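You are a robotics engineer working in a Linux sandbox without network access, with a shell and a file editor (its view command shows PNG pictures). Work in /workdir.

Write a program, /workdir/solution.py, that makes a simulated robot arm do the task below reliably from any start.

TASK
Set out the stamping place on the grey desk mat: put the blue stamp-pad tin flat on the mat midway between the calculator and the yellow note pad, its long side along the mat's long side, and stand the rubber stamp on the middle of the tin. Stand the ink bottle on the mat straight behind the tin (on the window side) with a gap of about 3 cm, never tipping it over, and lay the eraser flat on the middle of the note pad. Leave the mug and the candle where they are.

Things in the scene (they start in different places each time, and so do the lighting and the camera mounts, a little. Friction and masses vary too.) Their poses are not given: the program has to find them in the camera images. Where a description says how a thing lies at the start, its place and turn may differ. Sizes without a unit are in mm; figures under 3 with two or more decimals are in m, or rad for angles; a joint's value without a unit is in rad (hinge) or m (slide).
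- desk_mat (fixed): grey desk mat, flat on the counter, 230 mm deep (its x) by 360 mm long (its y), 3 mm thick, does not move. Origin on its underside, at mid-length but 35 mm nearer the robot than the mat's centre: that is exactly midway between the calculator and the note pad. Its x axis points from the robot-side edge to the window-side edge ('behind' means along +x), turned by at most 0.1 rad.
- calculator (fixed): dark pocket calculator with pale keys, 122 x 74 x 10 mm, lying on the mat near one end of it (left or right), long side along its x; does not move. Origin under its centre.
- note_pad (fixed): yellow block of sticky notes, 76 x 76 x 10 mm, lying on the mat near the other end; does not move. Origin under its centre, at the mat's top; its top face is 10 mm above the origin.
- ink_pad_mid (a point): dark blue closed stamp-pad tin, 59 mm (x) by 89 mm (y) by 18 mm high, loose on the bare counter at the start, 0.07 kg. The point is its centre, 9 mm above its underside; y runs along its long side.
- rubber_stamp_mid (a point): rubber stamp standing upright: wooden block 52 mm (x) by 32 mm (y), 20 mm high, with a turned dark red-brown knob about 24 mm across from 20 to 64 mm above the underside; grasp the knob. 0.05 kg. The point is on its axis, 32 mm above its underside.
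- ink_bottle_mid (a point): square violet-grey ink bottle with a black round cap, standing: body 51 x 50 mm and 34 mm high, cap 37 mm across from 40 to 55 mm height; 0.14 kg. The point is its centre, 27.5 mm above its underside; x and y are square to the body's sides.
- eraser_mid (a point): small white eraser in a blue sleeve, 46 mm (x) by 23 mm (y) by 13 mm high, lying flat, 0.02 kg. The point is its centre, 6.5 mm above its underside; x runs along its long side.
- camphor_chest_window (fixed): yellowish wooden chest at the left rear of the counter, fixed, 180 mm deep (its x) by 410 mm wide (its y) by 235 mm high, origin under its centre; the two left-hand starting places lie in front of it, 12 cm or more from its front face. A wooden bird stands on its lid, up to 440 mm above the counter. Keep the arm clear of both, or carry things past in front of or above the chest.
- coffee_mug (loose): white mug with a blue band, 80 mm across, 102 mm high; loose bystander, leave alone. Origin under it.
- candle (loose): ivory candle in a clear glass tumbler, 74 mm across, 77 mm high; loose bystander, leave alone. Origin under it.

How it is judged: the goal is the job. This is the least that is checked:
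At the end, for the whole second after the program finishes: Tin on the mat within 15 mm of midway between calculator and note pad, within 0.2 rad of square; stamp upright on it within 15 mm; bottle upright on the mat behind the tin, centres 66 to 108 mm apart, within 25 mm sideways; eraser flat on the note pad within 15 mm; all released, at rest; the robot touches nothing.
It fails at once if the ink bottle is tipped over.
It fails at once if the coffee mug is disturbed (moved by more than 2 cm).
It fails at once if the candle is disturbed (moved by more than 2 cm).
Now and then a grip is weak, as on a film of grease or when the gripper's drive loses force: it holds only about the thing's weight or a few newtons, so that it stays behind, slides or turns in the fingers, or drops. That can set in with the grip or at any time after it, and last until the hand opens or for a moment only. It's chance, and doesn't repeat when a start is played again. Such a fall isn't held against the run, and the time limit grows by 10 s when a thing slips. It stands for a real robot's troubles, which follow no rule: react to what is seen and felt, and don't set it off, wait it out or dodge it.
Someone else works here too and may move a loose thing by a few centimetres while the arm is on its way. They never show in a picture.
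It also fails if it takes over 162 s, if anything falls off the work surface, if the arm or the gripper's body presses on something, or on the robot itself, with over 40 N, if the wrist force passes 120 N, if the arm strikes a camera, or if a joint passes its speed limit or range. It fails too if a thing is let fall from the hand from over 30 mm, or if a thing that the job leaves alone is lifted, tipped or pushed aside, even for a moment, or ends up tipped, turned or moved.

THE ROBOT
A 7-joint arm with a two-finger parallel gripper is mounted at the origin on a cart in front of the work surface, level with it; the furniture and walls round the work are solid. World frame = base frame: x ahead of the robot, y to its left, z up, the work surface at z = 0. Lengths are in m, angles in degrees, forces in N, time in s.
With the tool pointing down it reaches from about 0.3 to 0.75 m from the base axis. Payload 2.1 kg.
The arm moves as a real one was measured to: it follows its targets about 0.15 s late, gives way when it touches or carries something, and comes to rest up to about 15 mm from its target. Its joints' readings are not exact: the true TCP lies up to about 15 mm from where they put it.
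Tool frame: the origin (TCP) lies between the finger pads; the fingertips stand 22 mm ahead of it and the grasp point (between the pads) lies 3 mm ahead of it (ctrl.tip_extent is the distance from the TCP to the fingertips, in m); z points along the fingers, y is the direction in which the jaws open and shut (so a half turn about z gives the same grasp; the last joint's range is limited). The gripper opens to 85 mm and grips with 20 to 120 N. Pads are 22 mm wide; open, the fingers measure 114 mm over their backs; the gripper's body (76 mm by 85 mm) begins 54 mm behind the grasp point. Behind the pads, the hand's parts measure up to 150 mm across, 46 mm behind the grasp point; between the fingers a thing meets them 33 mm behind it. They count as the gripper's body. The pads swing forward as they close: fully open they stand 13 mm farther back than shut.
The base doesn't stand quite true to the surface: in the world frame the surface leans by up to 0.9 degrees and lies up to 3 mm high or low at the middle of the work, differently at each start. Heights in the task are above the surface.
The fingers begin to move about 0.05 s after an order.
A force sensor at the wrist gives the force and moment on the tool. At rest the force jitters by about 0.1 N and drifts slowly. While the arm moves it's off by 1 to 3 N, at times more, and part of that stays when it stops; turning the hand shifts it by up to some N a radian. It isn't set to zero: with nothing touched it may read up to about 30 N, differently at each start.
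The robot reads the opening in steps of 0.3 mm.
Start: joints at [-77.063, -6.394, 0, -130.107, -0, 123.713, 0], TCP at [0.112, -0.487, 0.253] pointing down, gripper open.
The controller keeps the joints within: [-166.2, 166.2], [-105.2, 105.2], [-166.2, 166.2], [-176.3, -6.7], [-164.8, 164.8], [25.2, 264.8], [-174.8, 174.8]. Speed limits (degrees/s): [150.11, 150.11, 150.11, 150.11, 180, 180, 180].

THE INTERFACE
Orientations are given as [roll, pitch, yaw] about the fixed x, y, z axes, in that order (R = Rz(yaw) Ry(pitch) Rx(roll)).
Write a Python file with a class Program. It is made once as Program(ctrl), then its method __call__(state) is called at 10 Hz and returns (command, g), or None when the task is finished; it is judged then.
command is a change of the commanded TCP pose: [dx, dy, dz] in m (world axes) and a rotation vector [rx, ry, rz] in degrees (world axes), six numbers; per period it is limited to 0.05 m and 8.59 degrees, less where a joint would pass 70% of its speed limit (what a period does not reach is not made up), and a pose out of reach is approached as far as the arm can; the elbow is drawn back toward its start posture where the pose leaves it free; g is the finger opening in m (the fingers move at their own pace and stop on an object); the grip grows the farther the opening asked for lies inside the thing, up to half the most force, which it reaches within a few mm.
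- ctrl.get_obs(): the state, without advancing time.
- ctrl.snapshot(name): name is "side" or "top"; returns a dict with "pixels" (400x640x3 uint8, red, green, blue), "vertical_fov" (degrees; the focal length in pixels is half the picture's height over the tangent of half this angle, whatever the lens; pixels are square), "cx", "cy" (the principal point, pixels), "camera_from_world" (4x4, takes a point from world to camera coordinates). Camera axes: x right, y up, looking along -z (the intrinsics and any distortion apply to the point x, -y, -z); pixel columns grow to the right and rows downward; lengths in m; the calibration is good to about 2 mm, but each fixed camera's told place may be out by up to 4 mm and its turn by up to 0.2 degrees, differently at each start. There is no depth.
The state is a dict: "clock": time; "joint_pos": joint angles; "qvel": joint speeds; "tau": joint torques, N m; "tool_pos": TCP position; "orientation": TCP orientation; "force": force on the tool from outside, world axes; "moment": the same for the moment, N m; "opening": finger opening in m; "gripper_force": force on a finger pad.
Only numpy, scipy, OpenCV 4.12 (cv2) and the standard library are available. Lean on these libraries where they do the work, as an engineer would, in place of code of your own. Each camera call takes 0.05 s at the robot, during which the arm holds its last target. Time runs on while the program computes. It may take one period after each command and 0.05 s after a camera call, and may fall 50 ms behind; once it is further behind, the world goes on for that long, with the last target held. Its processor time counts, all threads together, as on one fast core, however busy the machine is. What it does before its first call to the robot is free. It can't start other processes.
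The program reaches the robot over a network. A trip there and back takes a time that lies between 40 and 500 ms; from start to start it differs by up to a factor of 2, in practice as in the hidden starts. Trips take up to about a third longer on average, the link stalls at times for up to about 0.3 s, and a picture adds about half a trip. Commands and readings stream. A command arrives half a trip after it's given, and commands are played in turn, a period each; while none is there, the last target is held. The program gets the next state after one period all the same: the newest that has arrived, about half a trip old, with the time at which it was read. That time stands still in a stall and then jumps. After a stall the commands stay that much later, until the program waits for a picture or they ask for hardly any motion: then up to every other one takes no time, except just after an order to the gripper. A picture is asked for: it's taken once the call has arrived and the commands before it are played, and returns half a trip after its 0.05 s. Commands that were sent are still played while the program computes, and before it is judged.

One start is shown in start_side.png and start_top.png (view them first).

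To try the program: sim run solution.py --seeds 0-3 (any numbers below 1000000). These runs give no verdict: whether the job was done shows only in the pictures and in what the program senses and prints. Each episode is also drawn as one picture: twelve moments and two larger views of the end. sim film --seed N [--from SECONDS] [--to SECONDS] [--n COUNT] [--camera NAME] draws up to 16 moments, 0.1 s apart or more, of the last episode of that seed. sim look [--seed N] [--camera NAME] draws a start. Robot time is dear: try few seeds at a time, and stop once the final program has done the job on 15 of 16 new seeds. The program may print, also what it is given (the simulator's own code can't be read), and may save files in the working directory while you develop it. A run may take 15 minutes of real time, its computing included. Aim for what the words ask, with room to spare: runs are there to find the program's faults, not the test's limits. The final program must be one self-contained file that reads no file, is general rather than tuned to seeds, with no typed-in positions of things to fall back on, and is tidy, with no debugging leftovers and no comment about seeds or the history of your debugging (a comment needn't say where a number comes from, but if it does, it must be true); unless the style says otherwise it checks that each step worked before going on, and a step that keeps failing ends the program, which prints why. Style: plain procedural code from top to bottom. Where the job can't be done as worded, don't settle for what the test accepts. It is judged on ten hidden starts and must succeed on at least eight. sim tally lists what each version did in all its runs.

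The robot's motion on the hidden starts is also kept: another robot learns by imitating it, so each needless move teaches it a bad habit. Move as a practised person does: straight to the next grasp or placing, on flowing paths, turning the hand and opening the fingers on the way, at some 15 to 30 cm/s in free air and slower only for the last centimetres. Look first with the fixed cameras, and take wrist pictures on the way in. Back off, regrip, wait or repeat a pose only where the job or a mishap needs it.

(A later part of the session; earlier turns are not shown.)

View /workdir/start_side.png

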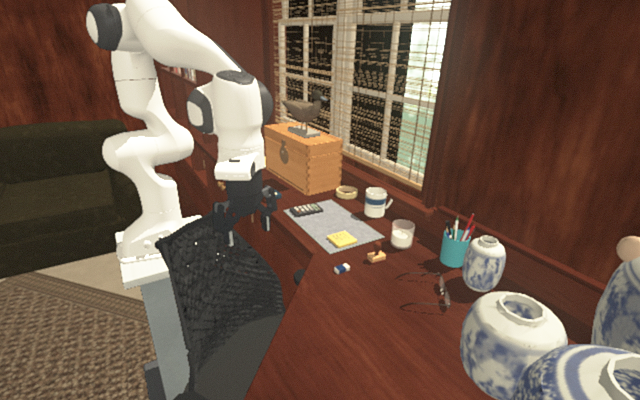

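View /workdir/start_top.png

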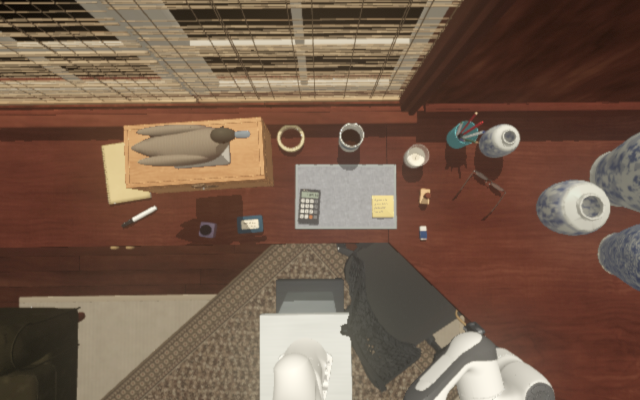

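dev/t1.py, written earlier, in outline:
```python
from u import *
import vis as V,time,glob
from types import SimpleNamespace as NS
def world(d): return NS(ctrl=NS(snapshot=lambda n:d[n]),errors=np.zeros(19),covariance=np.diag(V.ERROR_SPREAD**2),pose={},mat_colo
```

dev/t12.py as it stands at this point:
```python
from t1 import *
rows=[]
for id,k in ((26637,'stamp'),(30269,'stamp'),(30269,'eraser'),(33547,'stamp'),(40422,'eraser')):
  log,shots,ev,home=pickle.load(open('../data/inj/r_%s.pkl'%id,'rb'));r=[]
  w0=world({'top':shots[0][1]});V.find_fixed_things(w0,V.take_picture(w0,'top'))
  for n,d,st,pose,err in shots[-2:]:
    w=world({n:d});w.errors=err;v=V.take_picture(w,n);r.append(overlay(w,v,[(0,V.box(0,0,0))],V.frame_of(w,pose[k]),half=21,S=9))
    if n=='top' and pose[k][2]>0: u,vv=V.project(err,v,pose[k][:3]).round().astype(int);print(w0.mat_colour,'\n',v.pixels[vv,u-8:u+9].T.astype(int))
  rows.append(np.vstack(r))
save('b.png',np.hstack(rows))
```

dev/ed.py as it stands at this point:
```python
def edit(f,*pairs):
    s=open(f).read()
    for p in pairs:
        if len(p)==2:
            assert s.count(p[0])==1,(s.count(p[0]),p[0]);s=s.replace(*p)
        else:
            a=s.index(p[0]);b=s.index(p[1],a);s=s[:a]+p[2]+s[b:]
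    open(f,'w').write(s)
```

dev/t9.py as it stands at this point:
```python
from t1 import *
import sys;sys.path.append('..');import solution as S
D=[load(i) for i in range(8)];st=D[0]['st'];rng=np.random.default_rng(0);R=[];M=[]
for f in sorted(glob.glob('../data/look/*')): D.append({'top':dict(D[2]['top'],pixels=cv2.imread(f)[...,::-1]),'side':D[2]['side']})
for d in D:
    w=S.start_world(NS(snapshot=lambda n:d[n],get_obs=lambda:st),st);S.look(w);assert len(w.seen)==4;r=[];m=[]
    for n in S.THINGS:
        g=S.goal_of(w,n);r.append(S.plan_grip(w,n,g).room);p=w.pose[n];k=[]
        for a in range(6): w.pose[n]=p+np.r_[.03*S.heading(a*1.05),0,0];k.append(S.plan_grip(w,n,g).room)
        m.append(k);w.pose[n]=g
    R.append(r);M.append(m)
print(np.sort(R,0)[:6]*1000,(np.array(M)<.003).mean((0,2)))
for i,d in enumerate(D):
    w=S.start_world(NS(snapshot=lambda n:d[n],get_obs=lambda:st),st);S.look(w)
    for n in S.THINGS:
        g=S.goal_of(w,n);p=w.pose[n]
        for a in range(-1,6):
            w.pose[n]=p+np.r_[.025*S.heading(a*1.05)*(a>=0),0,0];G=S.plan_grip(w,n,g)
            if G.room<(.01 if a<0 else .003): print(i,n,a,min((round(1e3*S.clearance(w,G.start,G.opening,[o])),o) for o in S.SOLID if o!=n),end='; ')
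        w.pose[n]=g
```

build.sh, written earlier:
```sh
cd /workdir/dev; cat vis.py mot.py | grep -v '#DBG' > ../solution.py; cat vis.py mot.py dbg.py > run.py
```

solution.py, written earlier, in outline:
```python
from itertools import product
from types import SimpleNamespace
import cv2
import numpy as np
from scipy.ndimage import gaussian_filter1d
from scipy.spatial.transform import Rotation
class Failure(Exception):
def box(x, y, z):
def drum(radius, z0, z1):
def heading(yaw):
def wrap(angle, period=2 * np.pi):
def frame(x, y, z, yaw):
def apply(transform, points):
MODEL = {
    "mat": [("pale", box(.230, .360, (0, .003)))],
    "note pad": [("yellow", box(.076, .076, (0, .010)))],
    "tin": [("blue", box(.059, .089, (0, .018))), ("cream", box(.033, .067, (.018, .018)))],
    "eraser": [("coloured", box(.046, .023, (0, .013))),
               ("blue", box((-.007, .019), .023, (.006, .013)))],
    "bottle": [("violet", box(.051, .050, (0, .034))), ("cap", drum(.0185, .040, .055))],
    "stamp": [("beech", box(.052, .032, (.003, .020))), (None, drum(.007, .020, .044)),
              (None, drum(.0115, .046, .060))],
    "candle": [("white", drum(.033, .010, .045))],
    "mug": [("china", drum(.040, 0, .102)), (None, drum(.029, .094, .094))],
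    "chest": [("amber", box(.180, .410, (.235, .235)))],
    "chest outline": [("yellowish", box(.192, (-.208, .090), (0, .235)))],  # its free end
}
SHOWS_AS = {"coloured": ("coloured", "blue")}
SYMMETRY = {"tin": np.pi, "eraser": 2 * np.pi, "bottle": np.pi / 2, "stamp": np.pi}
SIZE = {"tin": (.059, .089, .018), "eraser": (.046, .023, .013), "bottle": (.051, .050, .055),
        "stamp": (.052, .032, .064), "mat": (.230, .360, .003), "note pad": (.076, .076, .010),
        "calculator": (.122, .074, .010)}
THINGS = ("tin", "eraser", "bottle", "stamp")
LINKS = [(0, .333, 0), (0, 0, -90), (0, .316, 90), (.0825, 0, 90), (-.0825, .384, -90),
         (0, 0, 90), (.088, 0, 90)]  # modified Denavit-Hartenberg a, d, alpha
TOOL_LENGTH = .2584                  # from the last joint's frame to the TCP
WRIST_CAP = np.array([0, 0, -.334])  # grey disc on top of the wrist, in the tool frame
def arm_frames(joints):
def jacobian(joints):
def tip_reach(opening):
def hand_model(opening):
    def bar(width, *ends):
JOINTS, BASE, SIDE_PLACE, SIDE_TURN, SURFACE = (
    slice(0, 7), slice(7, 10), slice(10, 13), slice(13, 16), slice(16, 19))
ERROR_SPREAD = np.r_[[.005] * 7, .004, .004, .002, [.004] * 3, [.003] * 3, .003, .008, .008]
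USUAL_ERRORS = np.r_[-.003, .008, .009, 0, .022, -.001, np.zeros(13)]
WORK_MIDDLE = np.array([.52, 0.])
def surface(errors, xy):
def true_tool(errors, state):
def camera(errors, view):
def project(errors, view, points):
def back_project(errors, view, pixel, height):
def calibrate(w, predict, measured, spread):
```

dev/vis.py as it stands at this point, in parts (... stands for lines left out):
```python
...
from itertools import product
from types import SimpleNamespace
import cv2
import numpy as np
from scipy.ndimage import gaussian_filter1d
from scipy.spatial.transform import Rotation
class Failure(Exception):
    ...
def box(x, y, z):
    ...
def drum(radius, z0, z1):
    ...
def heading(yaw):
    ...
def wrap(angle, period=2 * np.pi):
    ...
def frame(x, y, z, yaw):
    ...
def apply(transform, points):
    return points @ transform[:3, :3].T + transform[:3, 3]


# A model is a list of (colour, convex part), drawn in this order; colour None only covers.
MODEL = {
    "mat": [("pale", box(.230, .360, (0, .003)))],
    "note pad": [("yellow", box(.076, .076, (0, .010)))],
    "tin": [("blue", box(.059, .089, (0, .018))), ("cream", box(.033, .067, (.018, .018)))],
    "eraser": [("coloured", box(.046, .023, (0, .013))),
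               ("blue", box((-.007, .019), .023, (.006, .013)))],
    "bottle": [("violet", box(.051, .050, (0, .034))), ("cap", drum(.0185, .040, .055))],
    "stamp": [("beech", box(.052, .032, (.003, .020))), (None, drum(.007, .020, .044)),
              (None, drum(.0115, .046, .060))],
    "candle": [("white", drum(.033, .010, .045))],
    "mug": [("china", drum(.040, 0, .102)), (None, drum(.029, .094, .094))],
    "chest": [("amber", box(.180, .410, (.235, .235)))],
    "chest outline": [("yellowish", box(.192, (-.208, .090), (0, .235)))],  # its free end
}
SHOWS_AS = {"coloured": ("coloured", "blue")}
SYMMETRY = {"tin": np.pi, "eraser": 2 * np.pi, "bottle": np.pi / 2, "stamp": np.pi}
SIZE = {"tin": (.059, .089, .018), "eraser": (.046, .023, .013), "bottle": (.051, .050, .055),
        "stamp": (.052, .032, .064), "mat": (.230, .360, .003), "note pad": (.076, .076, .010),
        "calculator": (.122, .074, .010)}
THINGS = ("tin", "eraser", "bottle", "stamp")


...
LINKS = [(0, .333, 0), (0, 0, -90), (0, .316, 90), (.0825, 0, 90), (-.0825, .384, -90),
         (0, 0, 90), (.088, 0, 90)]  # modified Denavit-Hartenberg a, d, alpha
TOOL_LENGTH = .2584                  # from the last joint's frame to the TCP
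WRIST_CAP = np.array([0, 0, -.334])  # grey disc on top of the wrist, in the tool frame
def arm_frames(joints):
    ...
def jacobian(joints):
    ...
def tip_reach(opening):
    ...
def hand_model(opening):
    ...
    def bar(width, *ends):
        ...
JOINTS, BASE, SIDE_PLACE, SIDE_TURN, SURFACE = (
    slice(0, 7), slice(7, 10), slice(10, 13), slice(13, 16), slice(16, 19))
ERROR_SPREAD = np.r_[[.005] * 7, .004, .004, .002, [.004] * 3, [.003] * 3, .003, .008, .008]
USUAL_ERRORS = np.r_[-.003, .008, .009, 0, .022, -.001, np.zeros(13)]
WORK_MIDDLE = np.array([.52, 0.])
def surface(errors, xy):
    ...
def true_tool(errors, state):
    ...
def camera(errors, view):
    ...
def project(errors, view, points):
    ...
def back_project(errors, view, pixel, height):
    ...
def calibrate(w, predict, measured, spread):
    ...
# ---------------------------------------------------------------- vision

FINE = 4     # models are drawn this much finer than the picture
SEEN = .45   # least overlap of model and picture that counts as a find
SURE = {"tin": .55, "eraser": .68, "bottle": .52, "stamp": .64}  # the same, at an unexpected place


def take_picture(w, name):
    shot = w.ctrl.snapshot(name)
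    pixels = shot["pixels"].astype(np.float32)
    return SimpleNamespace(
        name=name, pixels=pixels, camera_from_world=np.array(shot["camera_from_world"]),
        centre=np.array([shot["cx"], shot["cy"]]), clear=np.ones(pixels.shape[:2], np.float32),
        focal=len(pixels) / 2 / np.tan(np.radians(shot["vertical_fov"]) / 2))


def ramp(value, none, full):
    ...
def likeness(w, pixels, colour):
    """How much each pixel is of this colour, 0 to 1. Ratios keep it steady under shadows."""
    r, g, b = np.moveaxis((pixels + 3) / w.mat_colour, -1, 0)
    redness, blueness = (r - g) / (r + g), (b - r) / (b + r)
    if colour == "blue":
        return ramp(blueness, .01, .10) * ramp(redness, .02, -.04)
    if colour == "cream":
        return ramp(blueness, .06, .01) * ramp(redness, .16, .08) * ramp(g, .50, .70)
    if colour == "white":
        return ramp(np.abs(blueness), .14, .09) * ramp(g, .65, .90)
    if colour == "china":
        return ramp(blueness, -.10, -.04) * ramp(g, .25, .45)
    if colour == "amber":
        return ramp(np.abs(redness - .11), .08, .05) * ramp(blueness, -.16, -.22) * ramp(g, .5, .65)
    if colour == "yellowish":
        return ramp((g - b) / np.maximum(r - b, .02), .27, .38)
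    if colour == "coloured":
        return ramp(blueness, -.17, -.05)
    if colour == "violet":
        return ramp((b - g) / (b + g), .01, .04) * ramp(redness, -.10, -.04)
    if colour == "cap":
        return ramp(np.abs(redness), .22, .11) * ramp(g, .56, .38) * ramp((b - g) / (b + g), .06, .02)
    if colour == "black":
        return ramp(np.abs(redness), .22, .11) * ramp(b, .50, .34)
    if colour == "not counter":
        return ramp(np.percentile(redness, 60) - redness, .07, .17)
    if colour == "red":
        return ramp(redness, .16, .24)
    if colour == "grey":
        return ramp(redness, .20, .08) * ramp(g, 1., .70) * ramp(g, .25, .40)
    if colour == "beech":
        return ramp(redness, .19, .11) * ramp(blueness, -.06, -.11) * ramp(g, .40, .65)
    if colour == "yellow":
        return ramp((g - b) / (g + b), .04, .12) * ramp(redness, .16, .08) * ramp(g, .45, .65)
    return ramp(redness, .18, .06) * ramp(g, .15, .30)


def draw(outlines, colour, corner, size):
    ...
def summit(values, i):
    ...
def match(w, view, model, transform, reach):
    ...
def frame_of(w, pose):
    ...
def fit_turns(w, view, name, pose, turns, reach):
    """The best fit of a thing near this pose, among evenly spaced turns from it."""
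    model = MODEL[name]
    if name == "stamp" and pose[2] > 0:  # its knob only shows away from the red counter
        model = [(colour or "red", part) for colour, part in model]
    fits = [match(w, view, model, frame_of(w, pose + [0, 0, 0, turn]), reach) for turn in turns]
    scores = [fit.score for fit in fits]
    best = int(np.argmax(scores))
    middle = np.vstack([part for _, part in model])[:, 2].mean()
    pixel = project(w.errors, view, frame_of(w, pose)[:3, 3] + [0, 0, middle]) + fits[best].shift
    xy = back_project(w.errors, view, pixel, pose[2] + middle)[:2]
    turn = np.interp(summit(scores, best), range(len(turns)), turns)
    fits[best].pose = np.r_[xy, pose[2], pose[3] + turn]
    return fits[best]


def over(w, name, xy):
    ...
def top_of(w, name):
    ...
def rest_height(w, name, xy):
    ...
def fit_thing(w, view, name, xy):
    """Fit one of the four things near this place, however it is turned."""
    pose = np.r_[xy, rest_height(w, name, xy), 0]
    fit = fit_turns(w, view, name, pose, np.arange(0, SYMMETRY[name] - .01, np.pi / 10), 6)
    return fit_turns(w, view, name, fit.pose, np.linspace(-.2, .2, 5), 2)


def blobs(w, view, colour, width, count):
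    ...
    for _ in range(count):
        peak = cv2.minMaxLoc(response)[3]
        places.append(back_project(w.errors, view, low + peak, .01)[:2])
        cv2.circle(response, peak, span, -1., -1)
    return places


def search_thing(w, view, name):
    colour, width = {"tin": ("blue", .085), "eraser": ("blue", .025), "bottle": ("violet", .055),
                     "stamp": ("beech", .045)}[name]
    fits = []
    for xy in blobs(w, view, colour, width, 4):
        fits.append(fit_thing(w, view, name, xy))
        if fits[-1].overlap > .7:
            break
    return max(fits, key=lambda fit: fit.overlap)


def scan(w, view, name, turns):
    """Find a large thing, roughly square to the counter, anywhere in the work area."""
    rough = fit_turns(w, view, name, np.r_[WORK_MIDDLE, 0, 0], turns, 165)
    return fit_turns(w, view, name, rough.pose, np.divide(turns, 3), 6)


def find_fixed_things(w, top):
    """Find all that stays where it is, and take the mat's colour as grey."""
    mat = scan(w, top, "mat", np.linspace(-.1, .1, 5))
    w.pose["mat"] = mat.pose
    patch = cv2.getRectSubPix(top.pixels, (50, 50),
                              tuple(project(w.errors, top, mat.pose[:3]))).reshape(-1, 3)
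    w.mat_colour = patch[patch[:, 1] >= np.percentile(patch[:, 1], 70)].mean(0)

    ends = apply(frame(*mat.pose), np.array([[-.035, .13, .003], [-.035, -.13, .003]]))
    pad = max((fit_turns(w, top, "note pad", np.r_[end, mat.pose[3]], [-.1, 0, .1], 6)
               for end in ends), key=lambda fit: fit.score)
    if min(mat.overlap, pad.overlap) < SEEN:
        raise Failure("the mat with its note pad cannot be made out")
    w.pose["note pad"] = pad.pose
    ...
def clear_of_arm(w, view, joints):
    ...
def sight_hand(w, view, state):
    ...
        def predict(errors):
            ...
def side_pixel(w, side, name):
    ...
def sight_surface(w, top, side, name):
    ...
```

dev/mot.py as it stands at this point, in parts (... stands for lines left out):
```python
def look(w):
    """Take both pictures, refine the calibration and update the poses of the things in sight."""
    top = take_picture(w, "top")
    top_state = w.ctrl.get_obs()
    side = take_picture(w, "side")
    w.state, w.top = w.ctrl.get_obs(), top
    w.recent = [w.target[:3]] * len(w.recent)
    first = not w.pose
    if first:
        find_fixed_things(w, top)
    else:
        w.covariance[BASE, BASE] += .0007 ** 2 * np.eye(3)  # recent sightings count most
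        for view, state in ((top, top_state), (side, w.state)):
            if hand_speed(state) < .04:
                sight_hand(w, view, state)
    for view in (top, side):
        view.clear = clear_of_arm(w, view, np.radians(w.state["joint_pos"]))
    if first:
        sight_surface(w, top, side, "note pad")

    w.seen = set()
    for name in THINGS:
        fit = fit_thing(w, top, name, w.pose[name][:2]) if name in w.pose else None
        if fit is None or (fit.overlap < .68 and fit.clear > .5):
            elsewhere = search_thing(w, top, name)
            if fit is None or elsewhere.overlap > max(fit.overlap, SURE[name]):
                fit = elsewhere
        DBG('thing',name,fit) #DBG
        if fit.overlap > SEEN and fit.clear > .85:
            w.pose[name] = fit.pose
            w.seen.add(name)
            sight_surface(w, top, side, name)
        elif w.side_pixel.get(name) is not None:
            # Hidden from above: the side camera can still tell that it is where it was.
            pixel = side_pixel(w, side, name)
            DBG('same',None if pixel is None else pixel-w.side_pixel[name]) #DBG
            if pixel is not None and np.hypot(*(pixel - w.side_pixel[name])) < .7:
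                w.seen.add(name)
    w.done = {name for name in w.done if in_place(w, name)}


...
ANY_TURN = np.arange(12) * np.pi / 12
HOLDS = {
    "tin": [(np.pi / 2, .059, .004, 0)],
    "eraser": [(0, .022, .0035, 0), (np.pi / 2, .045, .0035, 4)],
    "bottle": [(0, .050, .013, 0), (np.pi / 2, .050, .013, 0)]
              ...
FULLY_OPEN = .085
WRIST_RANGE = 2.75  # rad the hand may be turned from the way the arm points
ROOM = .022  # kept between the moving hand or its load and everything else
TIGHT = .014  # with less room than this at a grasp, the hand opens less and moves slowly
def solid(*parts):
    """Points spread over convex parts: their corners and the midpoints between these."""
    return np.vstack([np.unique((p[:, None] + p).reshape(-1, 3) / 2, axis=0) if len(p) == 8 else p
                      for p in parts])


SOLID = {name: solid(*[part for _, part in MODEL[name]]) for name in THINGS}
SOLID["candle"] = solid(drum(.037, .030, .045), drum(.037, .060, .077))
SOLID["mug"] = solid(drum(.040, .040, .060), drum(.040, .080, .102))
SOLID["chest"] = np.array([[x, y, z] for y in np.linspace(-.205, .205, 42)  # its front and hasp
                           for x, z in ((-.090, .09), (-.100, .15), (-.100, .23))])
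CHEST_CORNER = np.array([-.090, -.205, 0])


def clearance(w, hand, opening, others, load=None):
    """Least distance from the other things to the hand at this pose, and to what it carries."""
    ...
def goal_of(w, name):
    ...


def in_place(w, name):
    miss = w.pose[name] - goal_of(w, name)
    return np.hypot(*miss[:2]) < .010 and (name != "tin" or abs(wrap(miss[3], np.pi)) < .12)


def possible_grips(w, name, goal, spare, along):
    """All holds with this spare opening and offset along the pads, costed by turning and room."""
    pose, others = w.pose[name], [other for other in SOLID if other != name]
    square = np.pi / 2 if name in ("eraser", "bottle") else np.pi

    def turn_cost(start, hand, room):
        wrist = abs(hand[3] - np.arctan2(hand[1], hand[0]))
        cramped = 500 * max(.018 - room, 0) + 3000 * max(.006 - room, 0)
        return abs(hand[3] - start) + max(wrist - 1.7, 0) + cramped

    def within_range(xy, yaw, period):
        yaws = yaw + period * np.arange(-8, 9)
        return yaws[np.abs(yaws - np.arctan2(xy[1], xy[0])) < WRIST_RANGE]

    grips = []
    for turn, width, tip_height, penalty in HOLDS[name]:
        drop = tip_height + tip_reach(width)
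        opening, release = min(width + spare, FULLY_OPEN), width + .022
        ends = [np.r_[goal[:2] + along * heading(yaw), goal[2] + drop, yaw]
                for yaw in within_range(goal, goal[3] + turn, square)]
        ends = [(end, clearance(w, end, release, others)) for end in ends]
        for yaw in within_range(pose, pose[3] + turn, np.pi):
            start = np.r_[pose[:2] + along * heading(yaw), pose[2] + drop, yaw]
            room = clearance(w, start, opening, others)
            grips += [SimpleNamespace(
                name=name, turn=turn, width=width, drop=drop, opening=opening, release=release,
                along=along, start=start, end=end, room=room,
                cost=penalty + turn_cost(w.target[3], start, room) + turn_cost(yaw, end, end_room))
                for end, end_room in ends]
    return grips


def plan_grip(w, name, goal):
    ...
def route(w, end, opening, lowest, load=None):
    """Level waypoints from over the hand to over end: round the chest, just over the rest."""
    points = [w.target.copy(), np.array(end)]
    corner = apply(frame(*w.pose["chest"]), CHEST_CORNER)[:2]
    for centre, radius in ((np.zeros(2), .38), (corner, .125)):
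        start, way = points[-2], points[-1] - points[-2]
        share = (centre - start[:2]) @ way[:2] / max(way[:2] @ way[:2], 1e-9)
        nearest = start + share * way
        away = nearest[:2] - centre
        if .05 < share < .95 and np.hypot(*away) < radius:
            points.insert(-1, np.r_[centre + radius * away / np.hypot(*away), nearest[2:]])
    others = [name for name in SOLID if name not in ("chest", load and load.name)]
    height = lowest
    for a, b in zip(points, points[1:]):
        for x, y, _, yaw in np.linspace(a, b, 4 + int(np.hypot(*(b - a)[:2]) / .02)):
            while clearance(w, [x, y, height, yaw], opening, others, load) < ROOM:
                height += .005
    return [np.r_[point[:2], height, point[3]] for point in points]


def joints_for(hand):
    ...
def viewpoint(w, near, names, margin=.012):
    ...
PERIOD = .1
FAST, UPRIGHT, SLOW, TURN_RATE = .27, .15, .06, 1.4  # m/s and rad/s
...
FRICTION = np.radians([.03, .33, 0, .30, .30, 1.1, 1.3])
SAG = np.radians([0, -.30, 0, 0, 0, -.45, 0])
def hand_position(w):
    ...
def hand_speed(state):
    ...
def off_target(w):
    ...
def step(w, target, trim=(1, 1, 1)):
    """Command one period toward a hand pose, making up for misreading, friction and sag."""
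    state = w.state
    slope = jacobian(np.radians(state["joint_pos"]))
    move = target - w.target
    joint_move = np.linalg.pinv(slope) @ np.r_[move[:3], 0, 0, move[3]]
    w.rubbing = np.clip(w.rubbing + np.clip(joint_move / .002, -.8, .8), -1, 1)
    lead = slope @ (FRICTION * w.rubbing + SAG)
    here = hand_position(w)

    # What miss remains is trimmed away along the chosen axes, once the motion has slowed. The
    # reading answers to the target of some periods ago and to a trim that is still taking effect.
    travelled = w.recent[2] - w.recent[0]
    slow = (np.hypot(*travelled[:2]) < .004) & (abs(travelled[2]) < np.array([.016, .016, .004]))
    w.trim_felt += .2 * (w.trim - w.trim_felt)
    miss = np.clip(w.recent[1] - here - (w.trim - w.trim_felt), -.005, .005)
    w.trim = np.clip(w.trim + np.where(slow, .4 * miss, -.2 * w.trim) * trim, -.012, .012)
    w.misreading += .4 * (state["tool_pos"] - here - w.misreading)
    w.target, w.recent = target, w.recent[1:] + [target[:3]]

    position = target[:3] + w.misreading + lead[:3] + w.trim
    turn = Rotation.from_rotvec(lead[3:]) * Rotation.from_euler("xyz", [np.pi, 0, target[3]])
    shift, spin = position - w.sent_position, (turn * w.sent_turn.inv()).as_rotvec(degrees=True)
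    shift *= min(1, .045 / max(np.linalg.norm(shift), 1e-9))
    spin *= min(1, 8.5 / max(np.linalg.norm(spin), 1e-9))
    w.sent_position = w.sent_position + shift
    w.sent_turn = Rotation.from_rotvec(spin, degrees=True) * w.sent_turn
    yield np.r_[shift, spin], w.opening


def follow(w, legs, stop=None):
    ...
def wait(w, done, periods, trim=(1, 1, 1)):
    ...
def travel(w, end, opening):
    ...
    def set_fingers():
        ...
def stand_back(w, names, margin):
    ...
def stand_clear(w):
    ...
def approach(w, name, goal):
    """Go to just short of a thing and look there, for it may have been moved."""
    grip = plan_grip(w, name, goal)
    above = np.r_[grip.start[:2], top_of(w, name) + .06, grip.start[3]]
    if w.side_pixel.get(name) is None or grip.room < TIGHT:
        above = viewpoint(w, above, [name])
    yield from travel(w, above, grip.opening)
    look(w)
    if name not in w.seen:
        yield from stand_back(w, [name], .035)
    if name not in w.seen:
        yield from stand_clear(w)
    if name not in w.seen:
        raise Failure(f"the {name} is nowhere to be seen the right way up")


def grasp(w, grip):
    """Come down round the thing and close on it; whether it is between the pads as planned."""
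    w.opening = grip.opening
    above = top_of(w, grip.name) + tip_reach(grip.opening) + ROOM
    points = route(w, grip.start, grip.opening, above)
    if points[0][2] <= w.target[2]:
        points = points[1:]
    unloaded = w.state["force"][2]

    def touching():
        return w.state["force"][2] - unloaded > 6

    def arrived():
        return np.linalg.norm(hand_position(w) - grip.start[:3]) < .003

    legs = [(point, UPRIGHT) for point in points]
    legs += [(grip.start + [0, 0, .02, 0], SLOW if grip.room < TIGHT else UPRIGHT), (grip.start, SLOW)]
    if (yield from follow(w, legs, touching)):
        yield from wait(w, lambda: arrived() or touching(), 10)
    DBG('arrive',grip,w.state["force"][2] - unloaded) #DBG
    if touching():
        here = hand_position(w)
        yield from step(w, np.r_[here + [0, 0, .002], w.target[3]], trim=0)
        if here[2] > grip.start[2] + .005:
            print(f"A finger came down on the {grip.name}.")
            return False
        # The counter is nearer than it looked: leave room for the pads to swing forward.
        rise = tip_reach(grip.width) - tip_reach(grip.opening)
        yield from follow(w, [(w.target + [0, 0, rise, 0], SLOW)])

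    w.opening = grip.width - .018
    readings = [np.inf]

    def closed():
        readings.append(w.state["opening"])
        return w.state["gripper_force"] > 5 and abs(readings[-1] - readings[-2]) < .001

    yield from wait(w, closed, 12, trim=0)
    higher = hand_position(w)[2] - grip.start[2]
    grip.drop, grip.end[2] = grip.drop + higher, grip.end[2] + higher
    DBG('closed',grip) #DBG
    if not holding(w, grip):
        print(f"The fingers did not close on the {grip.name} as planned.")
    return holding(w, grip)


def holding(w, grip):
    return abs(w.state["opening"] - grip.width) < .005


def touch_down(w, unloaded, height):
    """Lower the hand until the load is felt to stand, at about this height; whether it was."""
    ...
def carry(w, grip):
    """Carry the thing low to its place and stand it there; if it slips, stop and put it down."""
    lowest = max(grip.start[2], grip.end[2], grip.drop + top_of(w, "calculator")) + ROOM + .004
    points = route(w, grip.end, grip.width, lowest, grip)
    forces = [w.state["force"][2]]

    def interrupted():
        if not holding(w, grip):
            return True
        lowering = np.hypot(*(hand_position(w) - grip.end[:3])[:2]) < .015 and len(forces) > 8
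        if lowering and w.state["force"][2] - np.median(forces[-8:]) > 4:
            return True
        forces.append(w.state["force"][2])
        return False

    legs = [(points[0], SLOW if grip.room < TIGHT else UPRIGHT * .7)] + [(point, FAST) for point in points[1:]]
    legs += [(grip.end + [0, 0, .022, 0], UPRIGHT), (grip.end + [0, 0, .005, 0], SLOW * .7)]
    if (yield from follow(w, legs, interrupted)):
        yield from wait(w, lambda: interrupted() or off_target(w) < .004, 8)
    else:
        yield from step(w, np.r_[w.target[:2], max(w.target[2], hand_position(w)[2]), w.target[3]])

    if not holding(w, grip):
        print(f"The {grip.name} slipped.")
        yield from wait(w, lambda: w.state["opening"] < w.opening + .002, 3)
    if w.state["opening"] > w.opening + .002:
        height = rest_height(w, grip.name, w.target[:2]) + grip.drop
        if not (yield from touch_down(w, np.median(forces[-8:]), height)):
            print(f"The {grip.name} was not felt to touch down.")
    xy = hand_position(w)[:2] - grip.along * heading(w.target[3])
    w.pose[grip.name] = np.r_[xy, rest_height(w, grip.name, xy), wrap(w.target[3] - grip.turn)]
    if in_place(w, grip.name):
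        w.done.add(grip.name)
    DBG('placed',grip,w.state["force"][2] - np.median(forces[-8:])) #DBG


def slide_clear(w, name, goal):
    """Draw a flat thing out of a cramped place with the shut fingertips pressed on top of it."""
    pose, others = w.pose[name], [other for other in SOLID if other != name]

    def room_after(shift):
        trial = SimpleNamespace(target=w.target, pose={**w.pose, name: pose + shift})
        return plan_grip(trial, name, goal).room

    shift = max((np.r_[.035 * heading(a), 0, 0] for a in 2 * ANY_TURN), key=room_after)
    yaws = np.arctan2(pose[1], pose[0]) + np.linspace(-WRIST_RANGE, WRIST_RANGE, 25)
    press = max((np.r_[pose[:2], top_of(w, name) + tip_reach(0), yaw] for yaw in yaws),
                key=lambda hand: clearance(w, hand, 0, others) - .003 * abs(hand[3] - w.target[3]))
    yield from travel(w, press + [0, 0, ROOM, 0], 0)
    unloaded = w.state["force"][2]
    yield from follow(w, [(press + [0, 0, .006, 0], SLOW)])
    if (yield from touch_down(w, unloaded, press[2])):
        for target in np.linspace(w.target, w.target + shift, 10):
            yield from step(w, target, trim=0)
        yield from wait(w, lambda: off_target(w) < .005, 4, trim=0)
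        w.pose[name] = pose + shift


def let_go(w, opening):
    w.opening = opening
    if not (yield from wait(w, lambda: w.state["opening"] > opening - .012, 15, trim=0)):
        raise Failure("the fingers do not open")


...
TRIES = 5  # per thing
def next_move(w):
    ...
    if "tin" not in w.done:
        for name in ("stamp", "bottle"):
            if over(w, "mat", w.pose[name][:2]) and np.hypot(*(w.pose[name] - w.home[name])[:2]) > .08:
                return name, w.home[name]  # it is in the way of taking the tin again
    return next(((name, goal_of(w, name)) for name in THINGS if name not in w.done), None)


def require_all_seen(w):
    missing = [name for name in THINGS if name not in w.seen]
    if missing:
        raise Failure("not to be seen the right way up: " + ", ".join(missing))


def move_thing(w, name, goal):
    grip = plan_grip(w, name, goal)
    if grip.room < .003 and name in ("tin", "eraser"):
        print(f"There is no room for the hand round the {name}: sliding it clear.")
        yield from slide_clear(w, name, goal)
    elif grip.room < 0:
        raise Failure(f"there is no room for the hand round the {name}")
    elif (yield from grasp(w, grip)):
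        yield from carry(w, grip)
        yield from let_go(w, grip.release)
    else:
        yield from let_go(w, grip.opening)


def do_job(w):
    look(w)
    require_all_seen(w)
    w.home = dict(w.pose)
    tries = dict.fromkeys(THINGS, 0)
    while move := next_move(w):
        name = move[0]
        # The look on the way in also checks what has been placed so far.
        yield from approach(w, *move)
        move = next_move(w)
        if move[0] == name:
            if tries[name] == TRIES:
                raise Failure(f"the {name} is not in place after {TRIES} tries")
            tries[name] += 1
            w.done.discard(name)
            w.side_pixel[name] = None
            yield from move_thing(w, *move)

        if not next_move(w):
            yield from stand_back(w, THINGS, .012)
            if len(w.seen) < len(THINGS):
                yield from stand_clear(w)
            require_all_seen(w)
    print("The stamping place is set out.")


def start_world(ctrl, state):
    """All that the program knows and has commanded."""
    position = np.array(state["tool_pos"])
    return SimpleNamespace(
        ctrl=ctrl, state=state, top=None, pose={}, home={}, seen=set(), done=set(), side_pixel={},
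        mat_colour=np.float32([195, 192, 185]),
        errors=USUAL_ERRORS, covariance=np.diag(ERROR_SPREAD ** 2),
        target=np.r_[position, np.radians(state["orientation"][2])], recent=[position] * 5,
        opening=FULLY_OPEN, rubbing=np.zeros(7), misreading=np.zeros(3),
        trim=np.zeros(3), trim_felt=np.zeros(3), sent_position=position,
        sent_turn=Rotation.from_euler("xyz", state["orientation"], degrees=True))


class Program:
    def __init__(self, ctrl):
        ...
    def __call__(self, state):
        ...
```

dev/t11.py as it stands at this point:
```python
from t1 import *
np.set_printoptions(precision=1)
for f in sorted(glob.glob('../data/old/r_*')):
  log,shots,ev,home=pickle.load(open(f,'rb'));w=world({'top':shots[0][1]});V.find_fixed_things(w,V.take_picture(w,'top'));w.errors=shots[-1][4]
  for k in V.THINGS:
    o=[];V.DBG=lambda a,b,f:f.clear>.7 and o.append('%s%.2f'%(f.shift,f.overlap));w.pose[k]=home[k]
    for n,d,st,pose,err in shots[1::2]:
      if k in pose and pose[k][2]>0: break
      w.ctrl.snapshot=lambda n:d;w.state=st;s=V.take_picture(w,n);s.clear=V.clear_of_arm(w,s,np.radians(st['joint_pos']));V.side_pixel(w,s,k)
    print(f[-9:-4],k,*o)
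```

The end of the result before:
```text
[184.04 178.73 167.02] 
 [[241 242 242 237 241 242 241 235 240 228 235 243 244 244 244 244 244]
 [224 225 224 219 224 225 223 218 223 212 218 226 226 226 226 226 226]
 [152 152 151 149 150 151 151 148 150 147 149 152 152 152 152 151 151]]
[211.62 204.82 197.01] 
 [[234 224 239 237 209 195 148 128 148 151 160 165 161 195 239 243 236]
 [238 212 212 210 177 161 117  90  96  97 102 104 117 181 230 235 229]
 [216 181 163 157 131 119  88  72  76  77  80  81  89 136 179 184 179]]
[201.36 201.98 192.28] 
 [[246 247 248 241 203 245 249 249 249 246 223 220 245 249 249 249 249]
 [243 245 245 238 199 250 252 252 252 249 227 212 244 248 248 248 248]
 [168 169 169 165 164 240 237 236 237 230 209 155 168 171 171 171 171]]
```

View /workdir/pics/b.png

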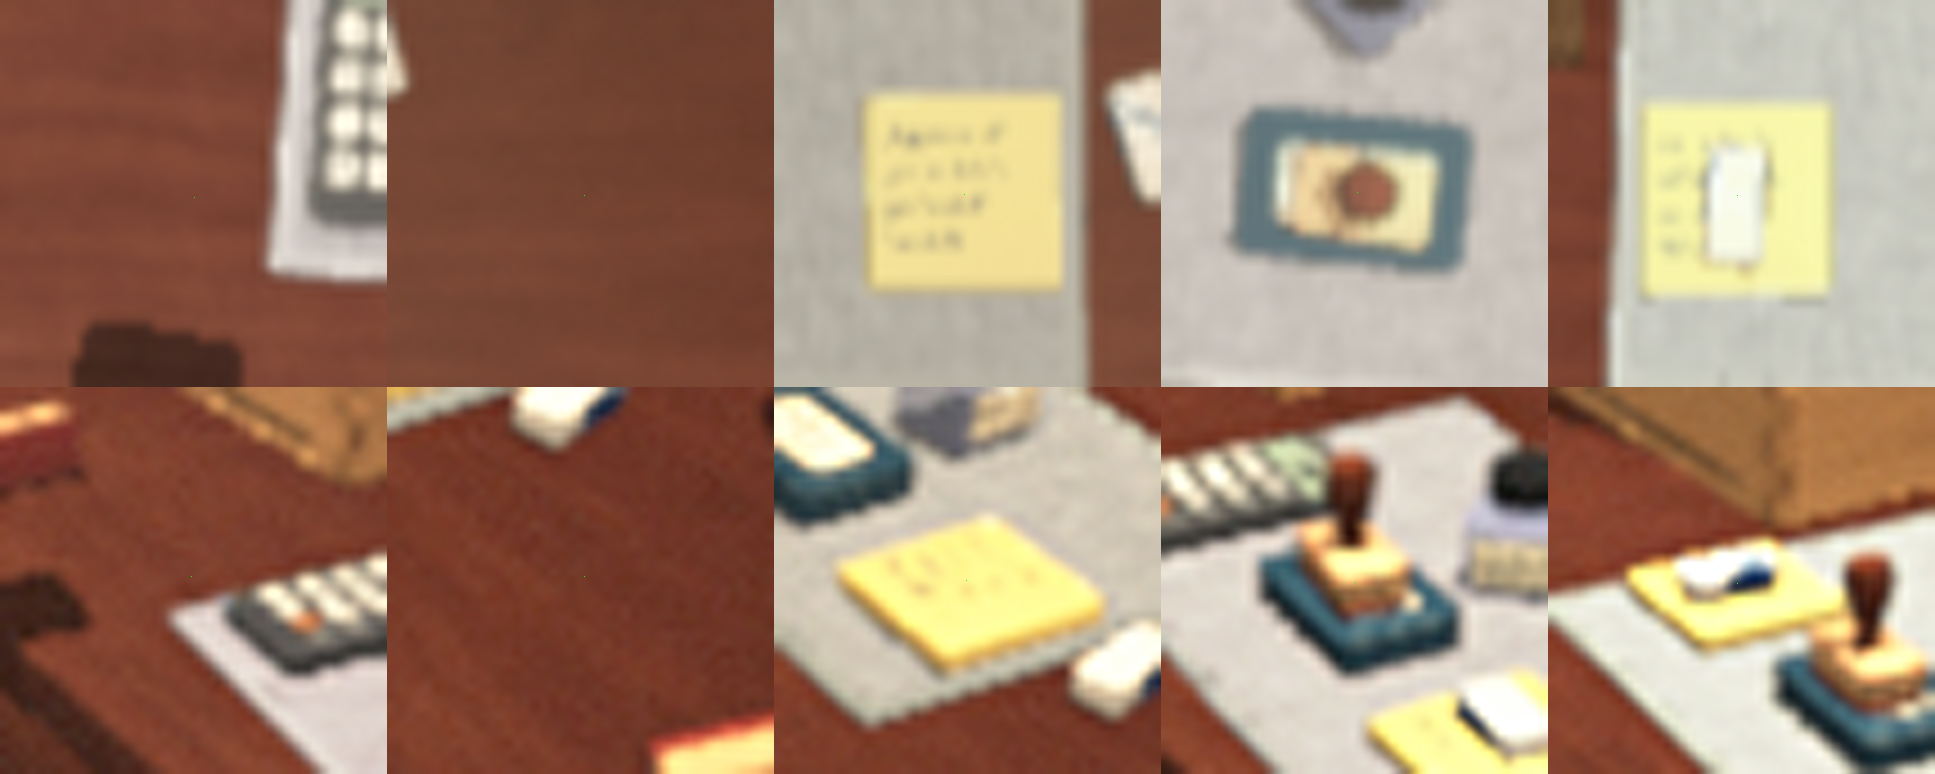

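```bash
cd /workdir/dev; cat > t12.py <<'E'
from t1 import *
rows=[]
for id,k in ((26637,'stamp'),(30269,'stamp')):
  log,shots,ev,home=pickle.load(open('../data/inj/r_%s.pkl'%id,'rb'));r=[]
  for n,d,st,pose,err in shots[-4:]:
    w=world({n:d});w.errors=err;v=V.take_picture(w,n);r.append(overlay(w,v,[(0,V.box(0,0,0))],V.frame_of(w,home[k]),half=24,S=9))
  rows.append(np.hstack(r))
save('b.png',np.vstack(rows))
E
python3 t12.py; python3 - <<'E'
import pickle,glob,numpy as np
for f in sorted(glob.glob('../data/old/*')):
    log=pickle.load(open(f,'rb'))[0]
    x=[(round(l[0]['clock'],1),round(l[0]['gripper_force']),round(l[0]['opening']*1e3)) for l in log if .3<l[0]['gripper_force']<20]
    if len(x)>3: print(f,x[0],x[-1],len(x))
E
```

View /workdir/pics/b.png

```text
../data/old/r_27682.pkl (17.6, 2, 26) (23.7, 1, 45) 8
../data/old/r_35840.pkl (9.9, 10, 59) (15.3, 11, 59) 55
../data/old/r_36417.pkl (20.4, 10, 23) (22.4, 2, 45) 21
../data/old/r_66453.pkl (9.5, 3, 0) (30.2, 2, 44) 26
```

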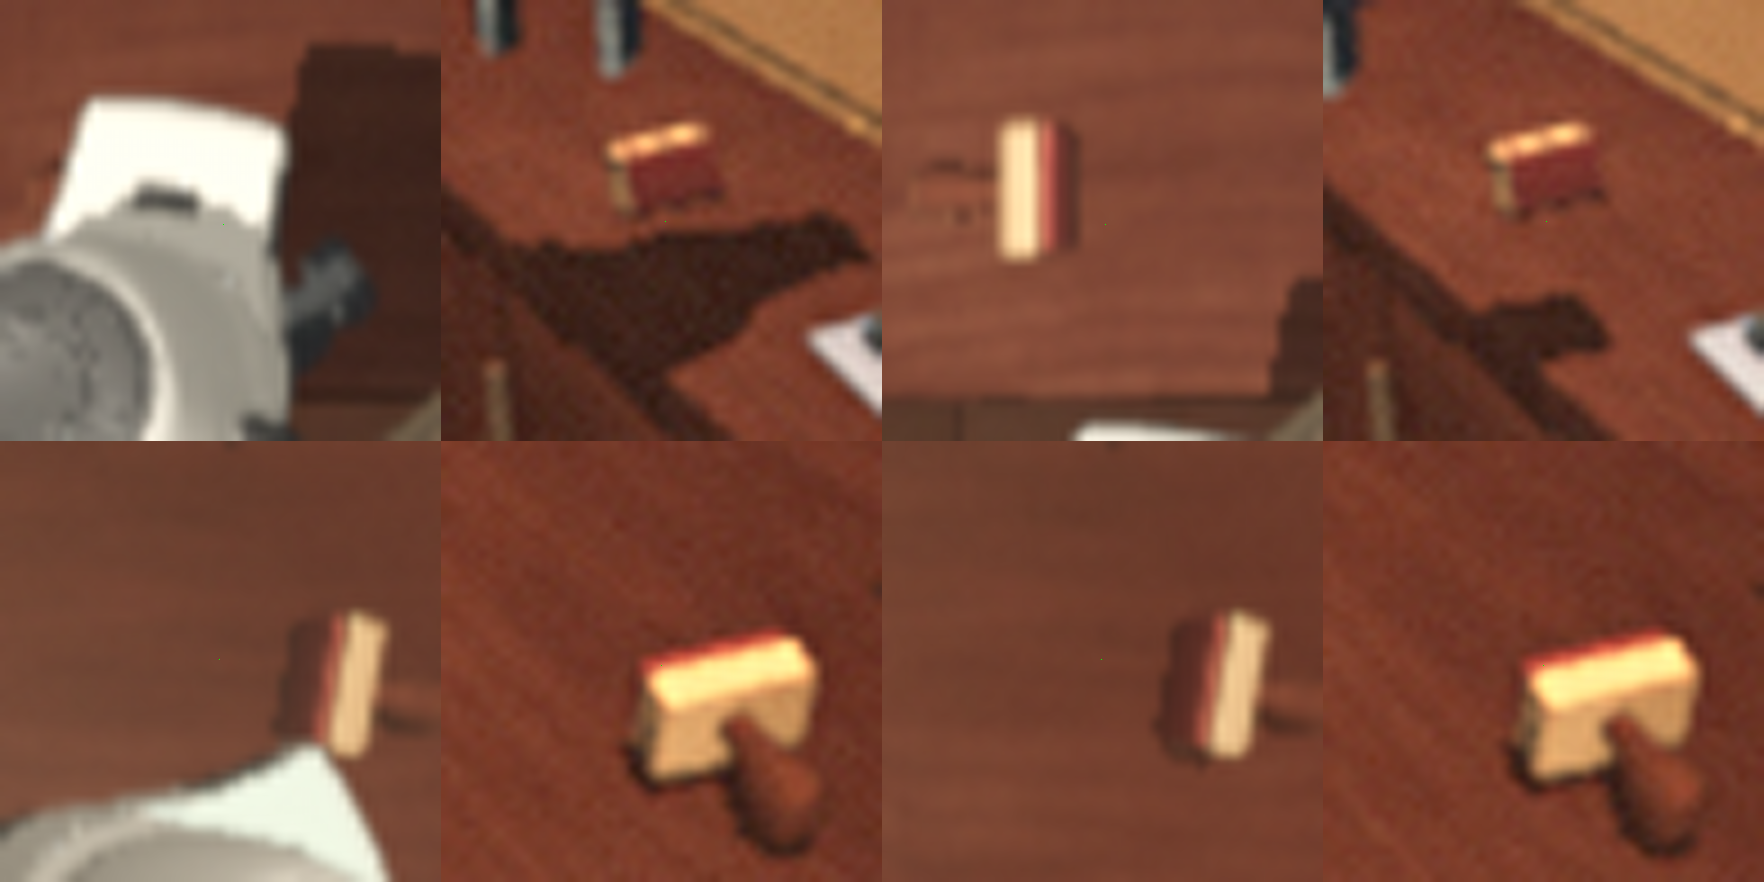

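```bash
cd /workdir/dev; python3 - <<'E'
from ed import edit
edit('vis.py',
('''    "candle": [(''','''    "upturned eraser": [("chalk", box(.046, .023, (.008, .013)))],
    "fallen stamp": [("rubber", box((-.010, -.005), .050, (0, .031))),  # its knob points along x
                     ("beech", box((-.005, .010), .052, (.024, .032)))],
    "candle": [('''),
('"stamp": np.pi}','"stamp": np.pi,\n            "upturned eraser": np.pi, "fallen stamp": 2 * np.pi}'),
('(.122, .074, .010)}','(.122, .074, .010), "fallen stamp": (.108, .052, .032)}'),
('SURE = {','\n\ndef take_picture','''# To search for a thing: the colour and width of the patch it makes, and the overlap it takes.
SEARCH = {"tin": ("blue", .085, .55), "eraser": ("blue", .025, .68),
          "bottle": ("violet", .055, .50), "stamp": ("beech", .045, .62),
          "upturned eraser": ("chalk", .030, .68), "fallen stamp": ("rubber", .025, .40)}
'''),
('np.percentile(redness, 60)','np.percentile(redness, 75)'),
('''        return ramp(redness, .16, .24)
''','''        return ramp(redness, .11, .18)
    if colour == "rubber":
        return ramp(redness, .10, .18) * ramp((g - b) / np.maximum(r - b, .02), .14, .07)
    if colour == "chalk":
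        around = cv2.morphologyEx(b, cv2.MORPH_OPEN, np.ones((11, 11), np.uint8))
        return ramp(blueness, -.10, -.04) * ramp(b / around, 1.10, 1.18) * ramp(g, .55, .70)
'''),
('''    if name == "stamp" and pose[2] > 0:''','''    fits = [match''','''    if name == "stamp" and pose[2] > 0:
        # Its knob only shows away from the red counter, its block only away from the tin's label.
        model = [(colour or "red", part) for colour, part in model
                 if colour is None or not over(w, "tin", pose[:2])]
'''),
('one of the four things','a loose thing'),
('def search_thing','def scan','''def search_thing(w, view, name):
    """The best fit of a loose thing anywhere within reach, or None."""
    colour, width, enough = SEARCH[name]
    fits = []
    for xy in blobs(w, view, colour, width, 4):
        fit = fit_thing(w, view, name, xy)
        if fit.overlap > enough and fit.clear > .5:
            fits.append(fit)
            if fit.overlap > .7:
                break
    return max(fits, key=lambda fit: fit.overlap, default=None)


def track_thing(w, view, name):
    """Fit a thing where it was last known to be or, if it is not plainly there, elsewhere."""
    if name not in w.pose:
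        return search_thing(w, view, name)
    fits = [fit_thing(w, view, name, w.pose[name][:2])]
    if fits[0].overlap < SEARCH[name][2] + .05 and (fits[0].clear > .5 or name in w.slipped):
        fits.append(search_thing(w, view, name))
        if name == "eraser" and name in w.handled:
            fits.append(search_thing(w, view, "upturned eraser"))
    return max(filter(None, fits), key=lambda fit: fit.overlap)


'''.replace(' and (fits[0].clear > .5 or name in w.slipped)',' and fits[0].clear > .5').replace('name in w.handled','w.tries[name]')))
edit('mot.py',
('''        fit = fit_thing(w, top, name, w.pose''','''        DBG('thing''','''        fit = track_thing(w, top, name)
        if fit is None:
            raise Failure(f"the {name} is nowhere to be seen")
'''),
('''        elif w.side_pixel.get(name) is not None:''','''        elif fit.clear > .85:
            w.done.discard(name)
            w.side_pixel[name] = None
        elif w.side_pixel.get(name) is not None:'''),
('[np.pi, 0, target[3]]','[np.pi, w.tilt, target[3]]'),
('''def possible_grips(w, name, goal, spare, along):''','''def all_but(name):
    return [other for other in SOLID if not name.endswith(other)]


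def possible_grips(w, name, goal, spare, along):'''),
('''    others = [name for name in SOLID if name not in ("chest", load and load.name)]''','''    others = [name for name in (all_but(load.name) if load else SOLID) if name != "chest"]'''),
('''    if name not in w.seen:
        yield from stand_back''','''def grasp''','''    if name not in w.seen and not lies_fallen(w, name):
        yield from stand_back(w, [name], .035)
    if name not in w.seen and not lies_fallen(w, name):
        yield from stand_clear(w)
    if name not in w.seen and not lies_fallen(w, name):
        raise Failure(f"the {name} is nowhere to be seen in a position it can be taken from")


def lies_fallen(w, name):
    """Whether this is the stamp and the last top picture shows it on its side; notes where."""
    fit = search_thing(w, w.top, "fallen stamp") if name == "stamp" else None
    if fit is None or fit.clear < .95:
        return False
    w.pose["stamp"] = w.pose["fallen stamp"] = fit.pose
    return True


'''),
('''    if not holding(w, grip):
        print(f"The {grip.name} slipped.")''','''    DBG('placed''','''    xy = hand_position(w)[:2]
    if not holding(w, grip):
        print(f"The {grip.name} slipped.")
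        yield from wait(w, lambda: w.state["opening"] < w.opening + .002, 3)
    if w.state["opening"] > w.opening + .002:
        height = rest_height(w, grip.name, w.target[:2]) + grip.drop
        if not (yield from touch_down(w, np.median(forces[-8:]), height)):
            print(f"The {grip.name} was not felt to touch down.")
        xy = hand_position(w)[:2]
    xy = xy - grip.along * heading(w.target[3])
    w.pose[grip.name] = np.r_[xy, rest_height(w, grip.name, xy), wrap(w.target[3] - grip.turn)]
'''),
('''def let_go(''','''def lean(w, target, tilt):
    """Ease the hand to a pose while tilting it about the line its jaws move along."""
    start, start_tilt = w.target, w.tilt
    periods = 10 + int(abs(tilt - start_tilt) / .08)
    for share in (1 - np.cos(np.linspace(0, np.pi, periods))) / 2:
        w.tilt = start_tilt + share * (tilt - start_tilt)
        yield from step(w, start + share * (target - start))


def stand_stamp_up(w):
    """Take the fallen stamp by its block with the hand aslant and swing it upright."""
    pose, chest = w.pose["fallen stamp"], w.pose["chest"]
    free = np.r_[apply(frame(*chest), CHEST_CORNER + [-.135, .08, 0]), chest[3] + np.pi / 2]
    if np.hypot(*(pose - free)[:2]) > .02 or abs(wrap(pose[3] - free[3], np.pi)) > .12:
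        # The swing needs the free stretch of counter along the chest's front.
        yield from move_thing(w, "fallen stamp", free)
        w.pose["stamp"] = w.pose["fallen stamp"]
        return

    grip = SimpleNamespace(width=SIZE["stamp"][0])
    yaw = w.target[3] + wrap(pose[3] - w.target[3], np.pi)
    slant = np.radians(47) * np.sign(np.cos(yaw - pose[3]))

    def hand(tilt, up, back=0.):
        behind = (tip_reach(grip.width) + back) * np.r_[np.sin(tilt) * heading(yaw), np.cos(tilt)]
        return np.r_[pose[:3] + np.r_[.003 * heading(pose[3]), .012 + up] + behind, yaw]

    yield from travel(w, hand(0, .07), FULLY_OPEN)
    yield from lean(w, hand(slant, .04), slant)
    yield from follow(w, [(hand(slant, 0), SLOW)])
    yield from wait(w, lambda: np.linalg.norm(hand_position(w) - w.target[:3]) < .003, 10)
    if (yield from close_on(w, grip)):
        yield from follow(w, [(hand(slant, .03), SLOW)])
        yield from lean(w, hand(-slant, .03), -slant)
        yield from follow(w, [(hand(-slant, .01), SLOW)])
        yield from touch_down(w, w.state["force"][2], hand(-slant, 0)[2])
    yield from let_go(w, FULLY_OPEN)
    yield from follow(w, [(hand(w.tilt, .02, .08), UPRIGHT)])
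    yield from lean(w, w.target + [0, 0, .02, 0], 0)


def let_go('''),
('''    w.opening = grip.width - .018''','''    higher =''','''    held = yield from close_on(w, grip)
'''),
('''    if not holding(w, grip):
        print(f"The fingers''','''def holding''','''    if not held:
        print(f"The fingers did not close on the {grip.name} as planned.")
    return held


def close_on(w, grip):
    """Shut the fingers until they press and stand still; whether at the planned width."""
    w.opening = grip.width - .018
    readings = [np.inf]

    def closed():
        readings.append(w.state["opening"])
        return w.state["gripper_force"] > 5 and abs(readings[-1] - readings[-2]) < .001

    yield from wait(w, closed, 12, trim=0)
    return holding(w, grip)


'''),
('def require_all_seen','def move_thing',''),
('def do_job','def start_world','''def do_job(w):
    look(w)
    w.home = dict(w.pose)
    while move := next_move(w):
        name = move[0]
        yield from approach(w, *move)
        move = next_move(w)
        if move[0] != name:  # the look on the way in showed an earlier thing out of place
            continue
        if w.tries[name] == TRIES:
            raise Failure(f"the {name} is not in place after {TRIES} tries")
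        w.tries[name] += 1
        w.done.discard(name)
        w.side_pixel[name] = None
        if name in w.seen:
            yield from move_thing(w, *move)
        else:
            print("The stamp lies on its side.")
            yield from stand_stamp_up(w)
        if in_place(w, name):
            w.done.add(name)  # by the hand's reckoning; every later look checks it

        if not next_move(w):
            yield from stand_back(w, THINGS, .012)
            if w.done - w.seen:
                yield from stand_clear(w)
            if w.done - w.seen:
                raise Failure("the arm hides the result, so it cannot be checked")
    print("The stamping place is set out.")


'''),
('TRIES = 5','TRIES = 6'),
('        mat_colour=np','        tries=dict.fromkeys(THINGS, 0), tilt=0., mat_colour=np'),
('(-.090, .09)','(-.092, .09)'))
s=open('mot.py').read().replace('[other for other in SOLID if other != name]','all_but(name)');open('mot.py','w').write(s)
E
sh build.sh; python3 t9.py | head -6; cat > t13.py <<'E'
from t1 import *
import sys;sys.path.append('..');import solution as S
for f in sorted(glob.glob('../data/inj/r_*')+glob.glob('../data/old/r_*')):
  log,shots,ev,home=pickle.load(open(f,'rb'));w=S.start_world(NS(snapshot=lambda n:shots[0][1]),log[0][0]);S.find_fixed_things(w,S.take_picture(w,'top'))
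  n,d,st,pose,err=shots[-2];w.ctrl.snapshot=lambda n:d;w.pose.update(pose);w.errors=err;w.state=st;t=S.take_picture(w,n);t.clear=S.clear_of_arm(w,t,np.radians(st['joint_pos']));w.tries['eraser']=1
  o=[]
  for k in S.THINGS: g=S.track_thing(w,t,k);o.append('%.2f%s'%(g.overlap,((g.pose-pose[k])[:2]*1000).round()))
  for k in('fallen stamp','upturned eraser'):
    S.SEARCH[k],old=S.SEARCH[k][:2]+(0,),S.SEARCH[k];g=S.search_thing(w,t,k);S.SEARCH[k]=old;o.append(g and '%s %.2f %.2f'%(k,g.overlap,g.pose[3]))
  print(f[-13:],*o)
E
python3 t13.py
```

```text
[[ 6.92 10.8  15.24 12.34]
 [11.86 13.67 18.48 22.75]
 [14.77 14.85 19.82 25.41]
 [15.69 18.15 20.17 29.46]
 [15.94 19.2  20.43 30.26]
 [16.11 20.17 20.99 33.7 ]] [0.05 0.01 0.   0.  ]
j/r_26637.pkl 0.84[-0.  0.] 0.72[0. 0.] 0.64[ 0. -0.] 0.09[ -7. -22.] fallen stamp 0.47 1.59 upturned eraser 0.70 1.56
j/r_30269.pkl 0.84[-0.  0.] 0.89[ 21. -75.] 0.67[-0.  0.] 0.00[28. 27.] fallen stamp 0.29 4.49 upturned eraser 0.89 0.28
j/r_33547.pkl 0.69[ 0. -0.] 0.77[-51. 250.] 0.63[0. 0.] 0.46[-3. -2.] fallen stamp 0.11 4.13 upturned eraser 0.77 1.54
j/r_40422.pkl 0.68[ 0. -0.] 0.82[245. 166.] 0.65[0. 0.] 0.68[-0.  0.] fallen stamp 0.08 4.94 upturned eraser 0.82 1.58
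d/r_27144.pkl 0.63[ 1. -0.] 0.72[  37. -129.] 0.70[-0. -0.] 0.57[2. 1.] fallen stamp 0.15 4.77 upturned eraser 0.72 1.49
d/r_27207.pkl 0.68[ 1. -0.] 0.77[-0. -0.] 0.68[ 0. -0.] 0.71[ 3. -1.] fallen stamp 0.12 4.85 upturned eraser 0.76 2.73
d/r_27682.pkl 0.66[-1.  1.] 0.73[ 0. -0.] 0.68[-0. -0.] 0.68[-4.  7.] fallen stamp 0.16 4.16 upturned eraser 0.62 -0.02
d/r_34505.pkl 0.69[ 0. -1.] 0.80[ 0. -0.] 0.64[ 0. -0.] 0.73[-1.  4.] fallen stamp 0.10 2.21 upturned eraser 0.71 1.69
d/r_35778.pkl 0.70[ 1. -0.] 0.76[-0. -0.] 0.62[0. 0.] 0.72[5. 3.] fallen stamp 0.14 4.16 upturned eraser 0.75 1.44
d/r_35840.pkl 0.66[-0.  0.] 0.76[0. 0.] 0.63[-0.  0.] 0.73[-3.  1.] fallen stamp 0.11 4.46 upturned eraser 0.75 1.70
d/r_36417.pkl 0.68[ 0. -1.] 0.73[133. 126.] 0.65[0. 0.] 0.67[2. 3.] fallen stamp 0.11 4.08 upturned eraser 0.73 1.52
d/r_37746.pkl 0.69[ 0. -0.] 0.73[-0.  0.] 0.64[ 0. -0.] 0.65[-0.  0.] fallen stamp 0.18 4.79 upturned eraser 0.85 1.60
d/r_40900.pkl 0.66[-1.  1.] 0.74[-0.  0.] 0.70[0. 0.] 0.71[-5.  6.] fallen stamp 0.18 4.71 upturned eraser 0.74 1.44
d/r_47345.pkl 0.69[ 1. -0.] 0.74[ 0. -0.] 0.67[0. 0.] 0.72[-2.  1.] fallen stamp 0.15 4.13 upturned eraser 0.65 2.79
d/r_49443.pkl 0.61[0. 0.] 0.77[ -48. -122.] 0.65[ 0. -0.] 0.57[-1.  5.] fallen stamp 0.06 4.06 upturned eraser 0.77 1.57
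d/r_58606.pkl 0.71[-0.  0.] 0.74[ 0. -0.] 0.65[0. 0.] 0.75[-1.  0.] fallen stamp 0.15 4.72 upturned eraser 0.73 1.56
d/r_65255.pkl 0.70[-1. -0.] 0.78[-0. -0.] 0.64[-0.  0.] 0.69[-1.  5.] fallen stamp 0.14 4.05 upturned eraser 0.71 1.39
d/r_65906.pkl 0.68[ 1. -0.] 0.78[-0.  0.] 0.68[0. 0.] 0.47[ 3. -0.] fallen stamp 0.17 4.07 upturned eraser 0.75 1.43
d/r_66453.pkl 0.70[-1. -0.] 0.78[-0. -0.] 0.65[-0.  0.] 0.66[-2.  2.] fallen stamp 0.08 0.17 upturned eraser 0.75 1.58
```

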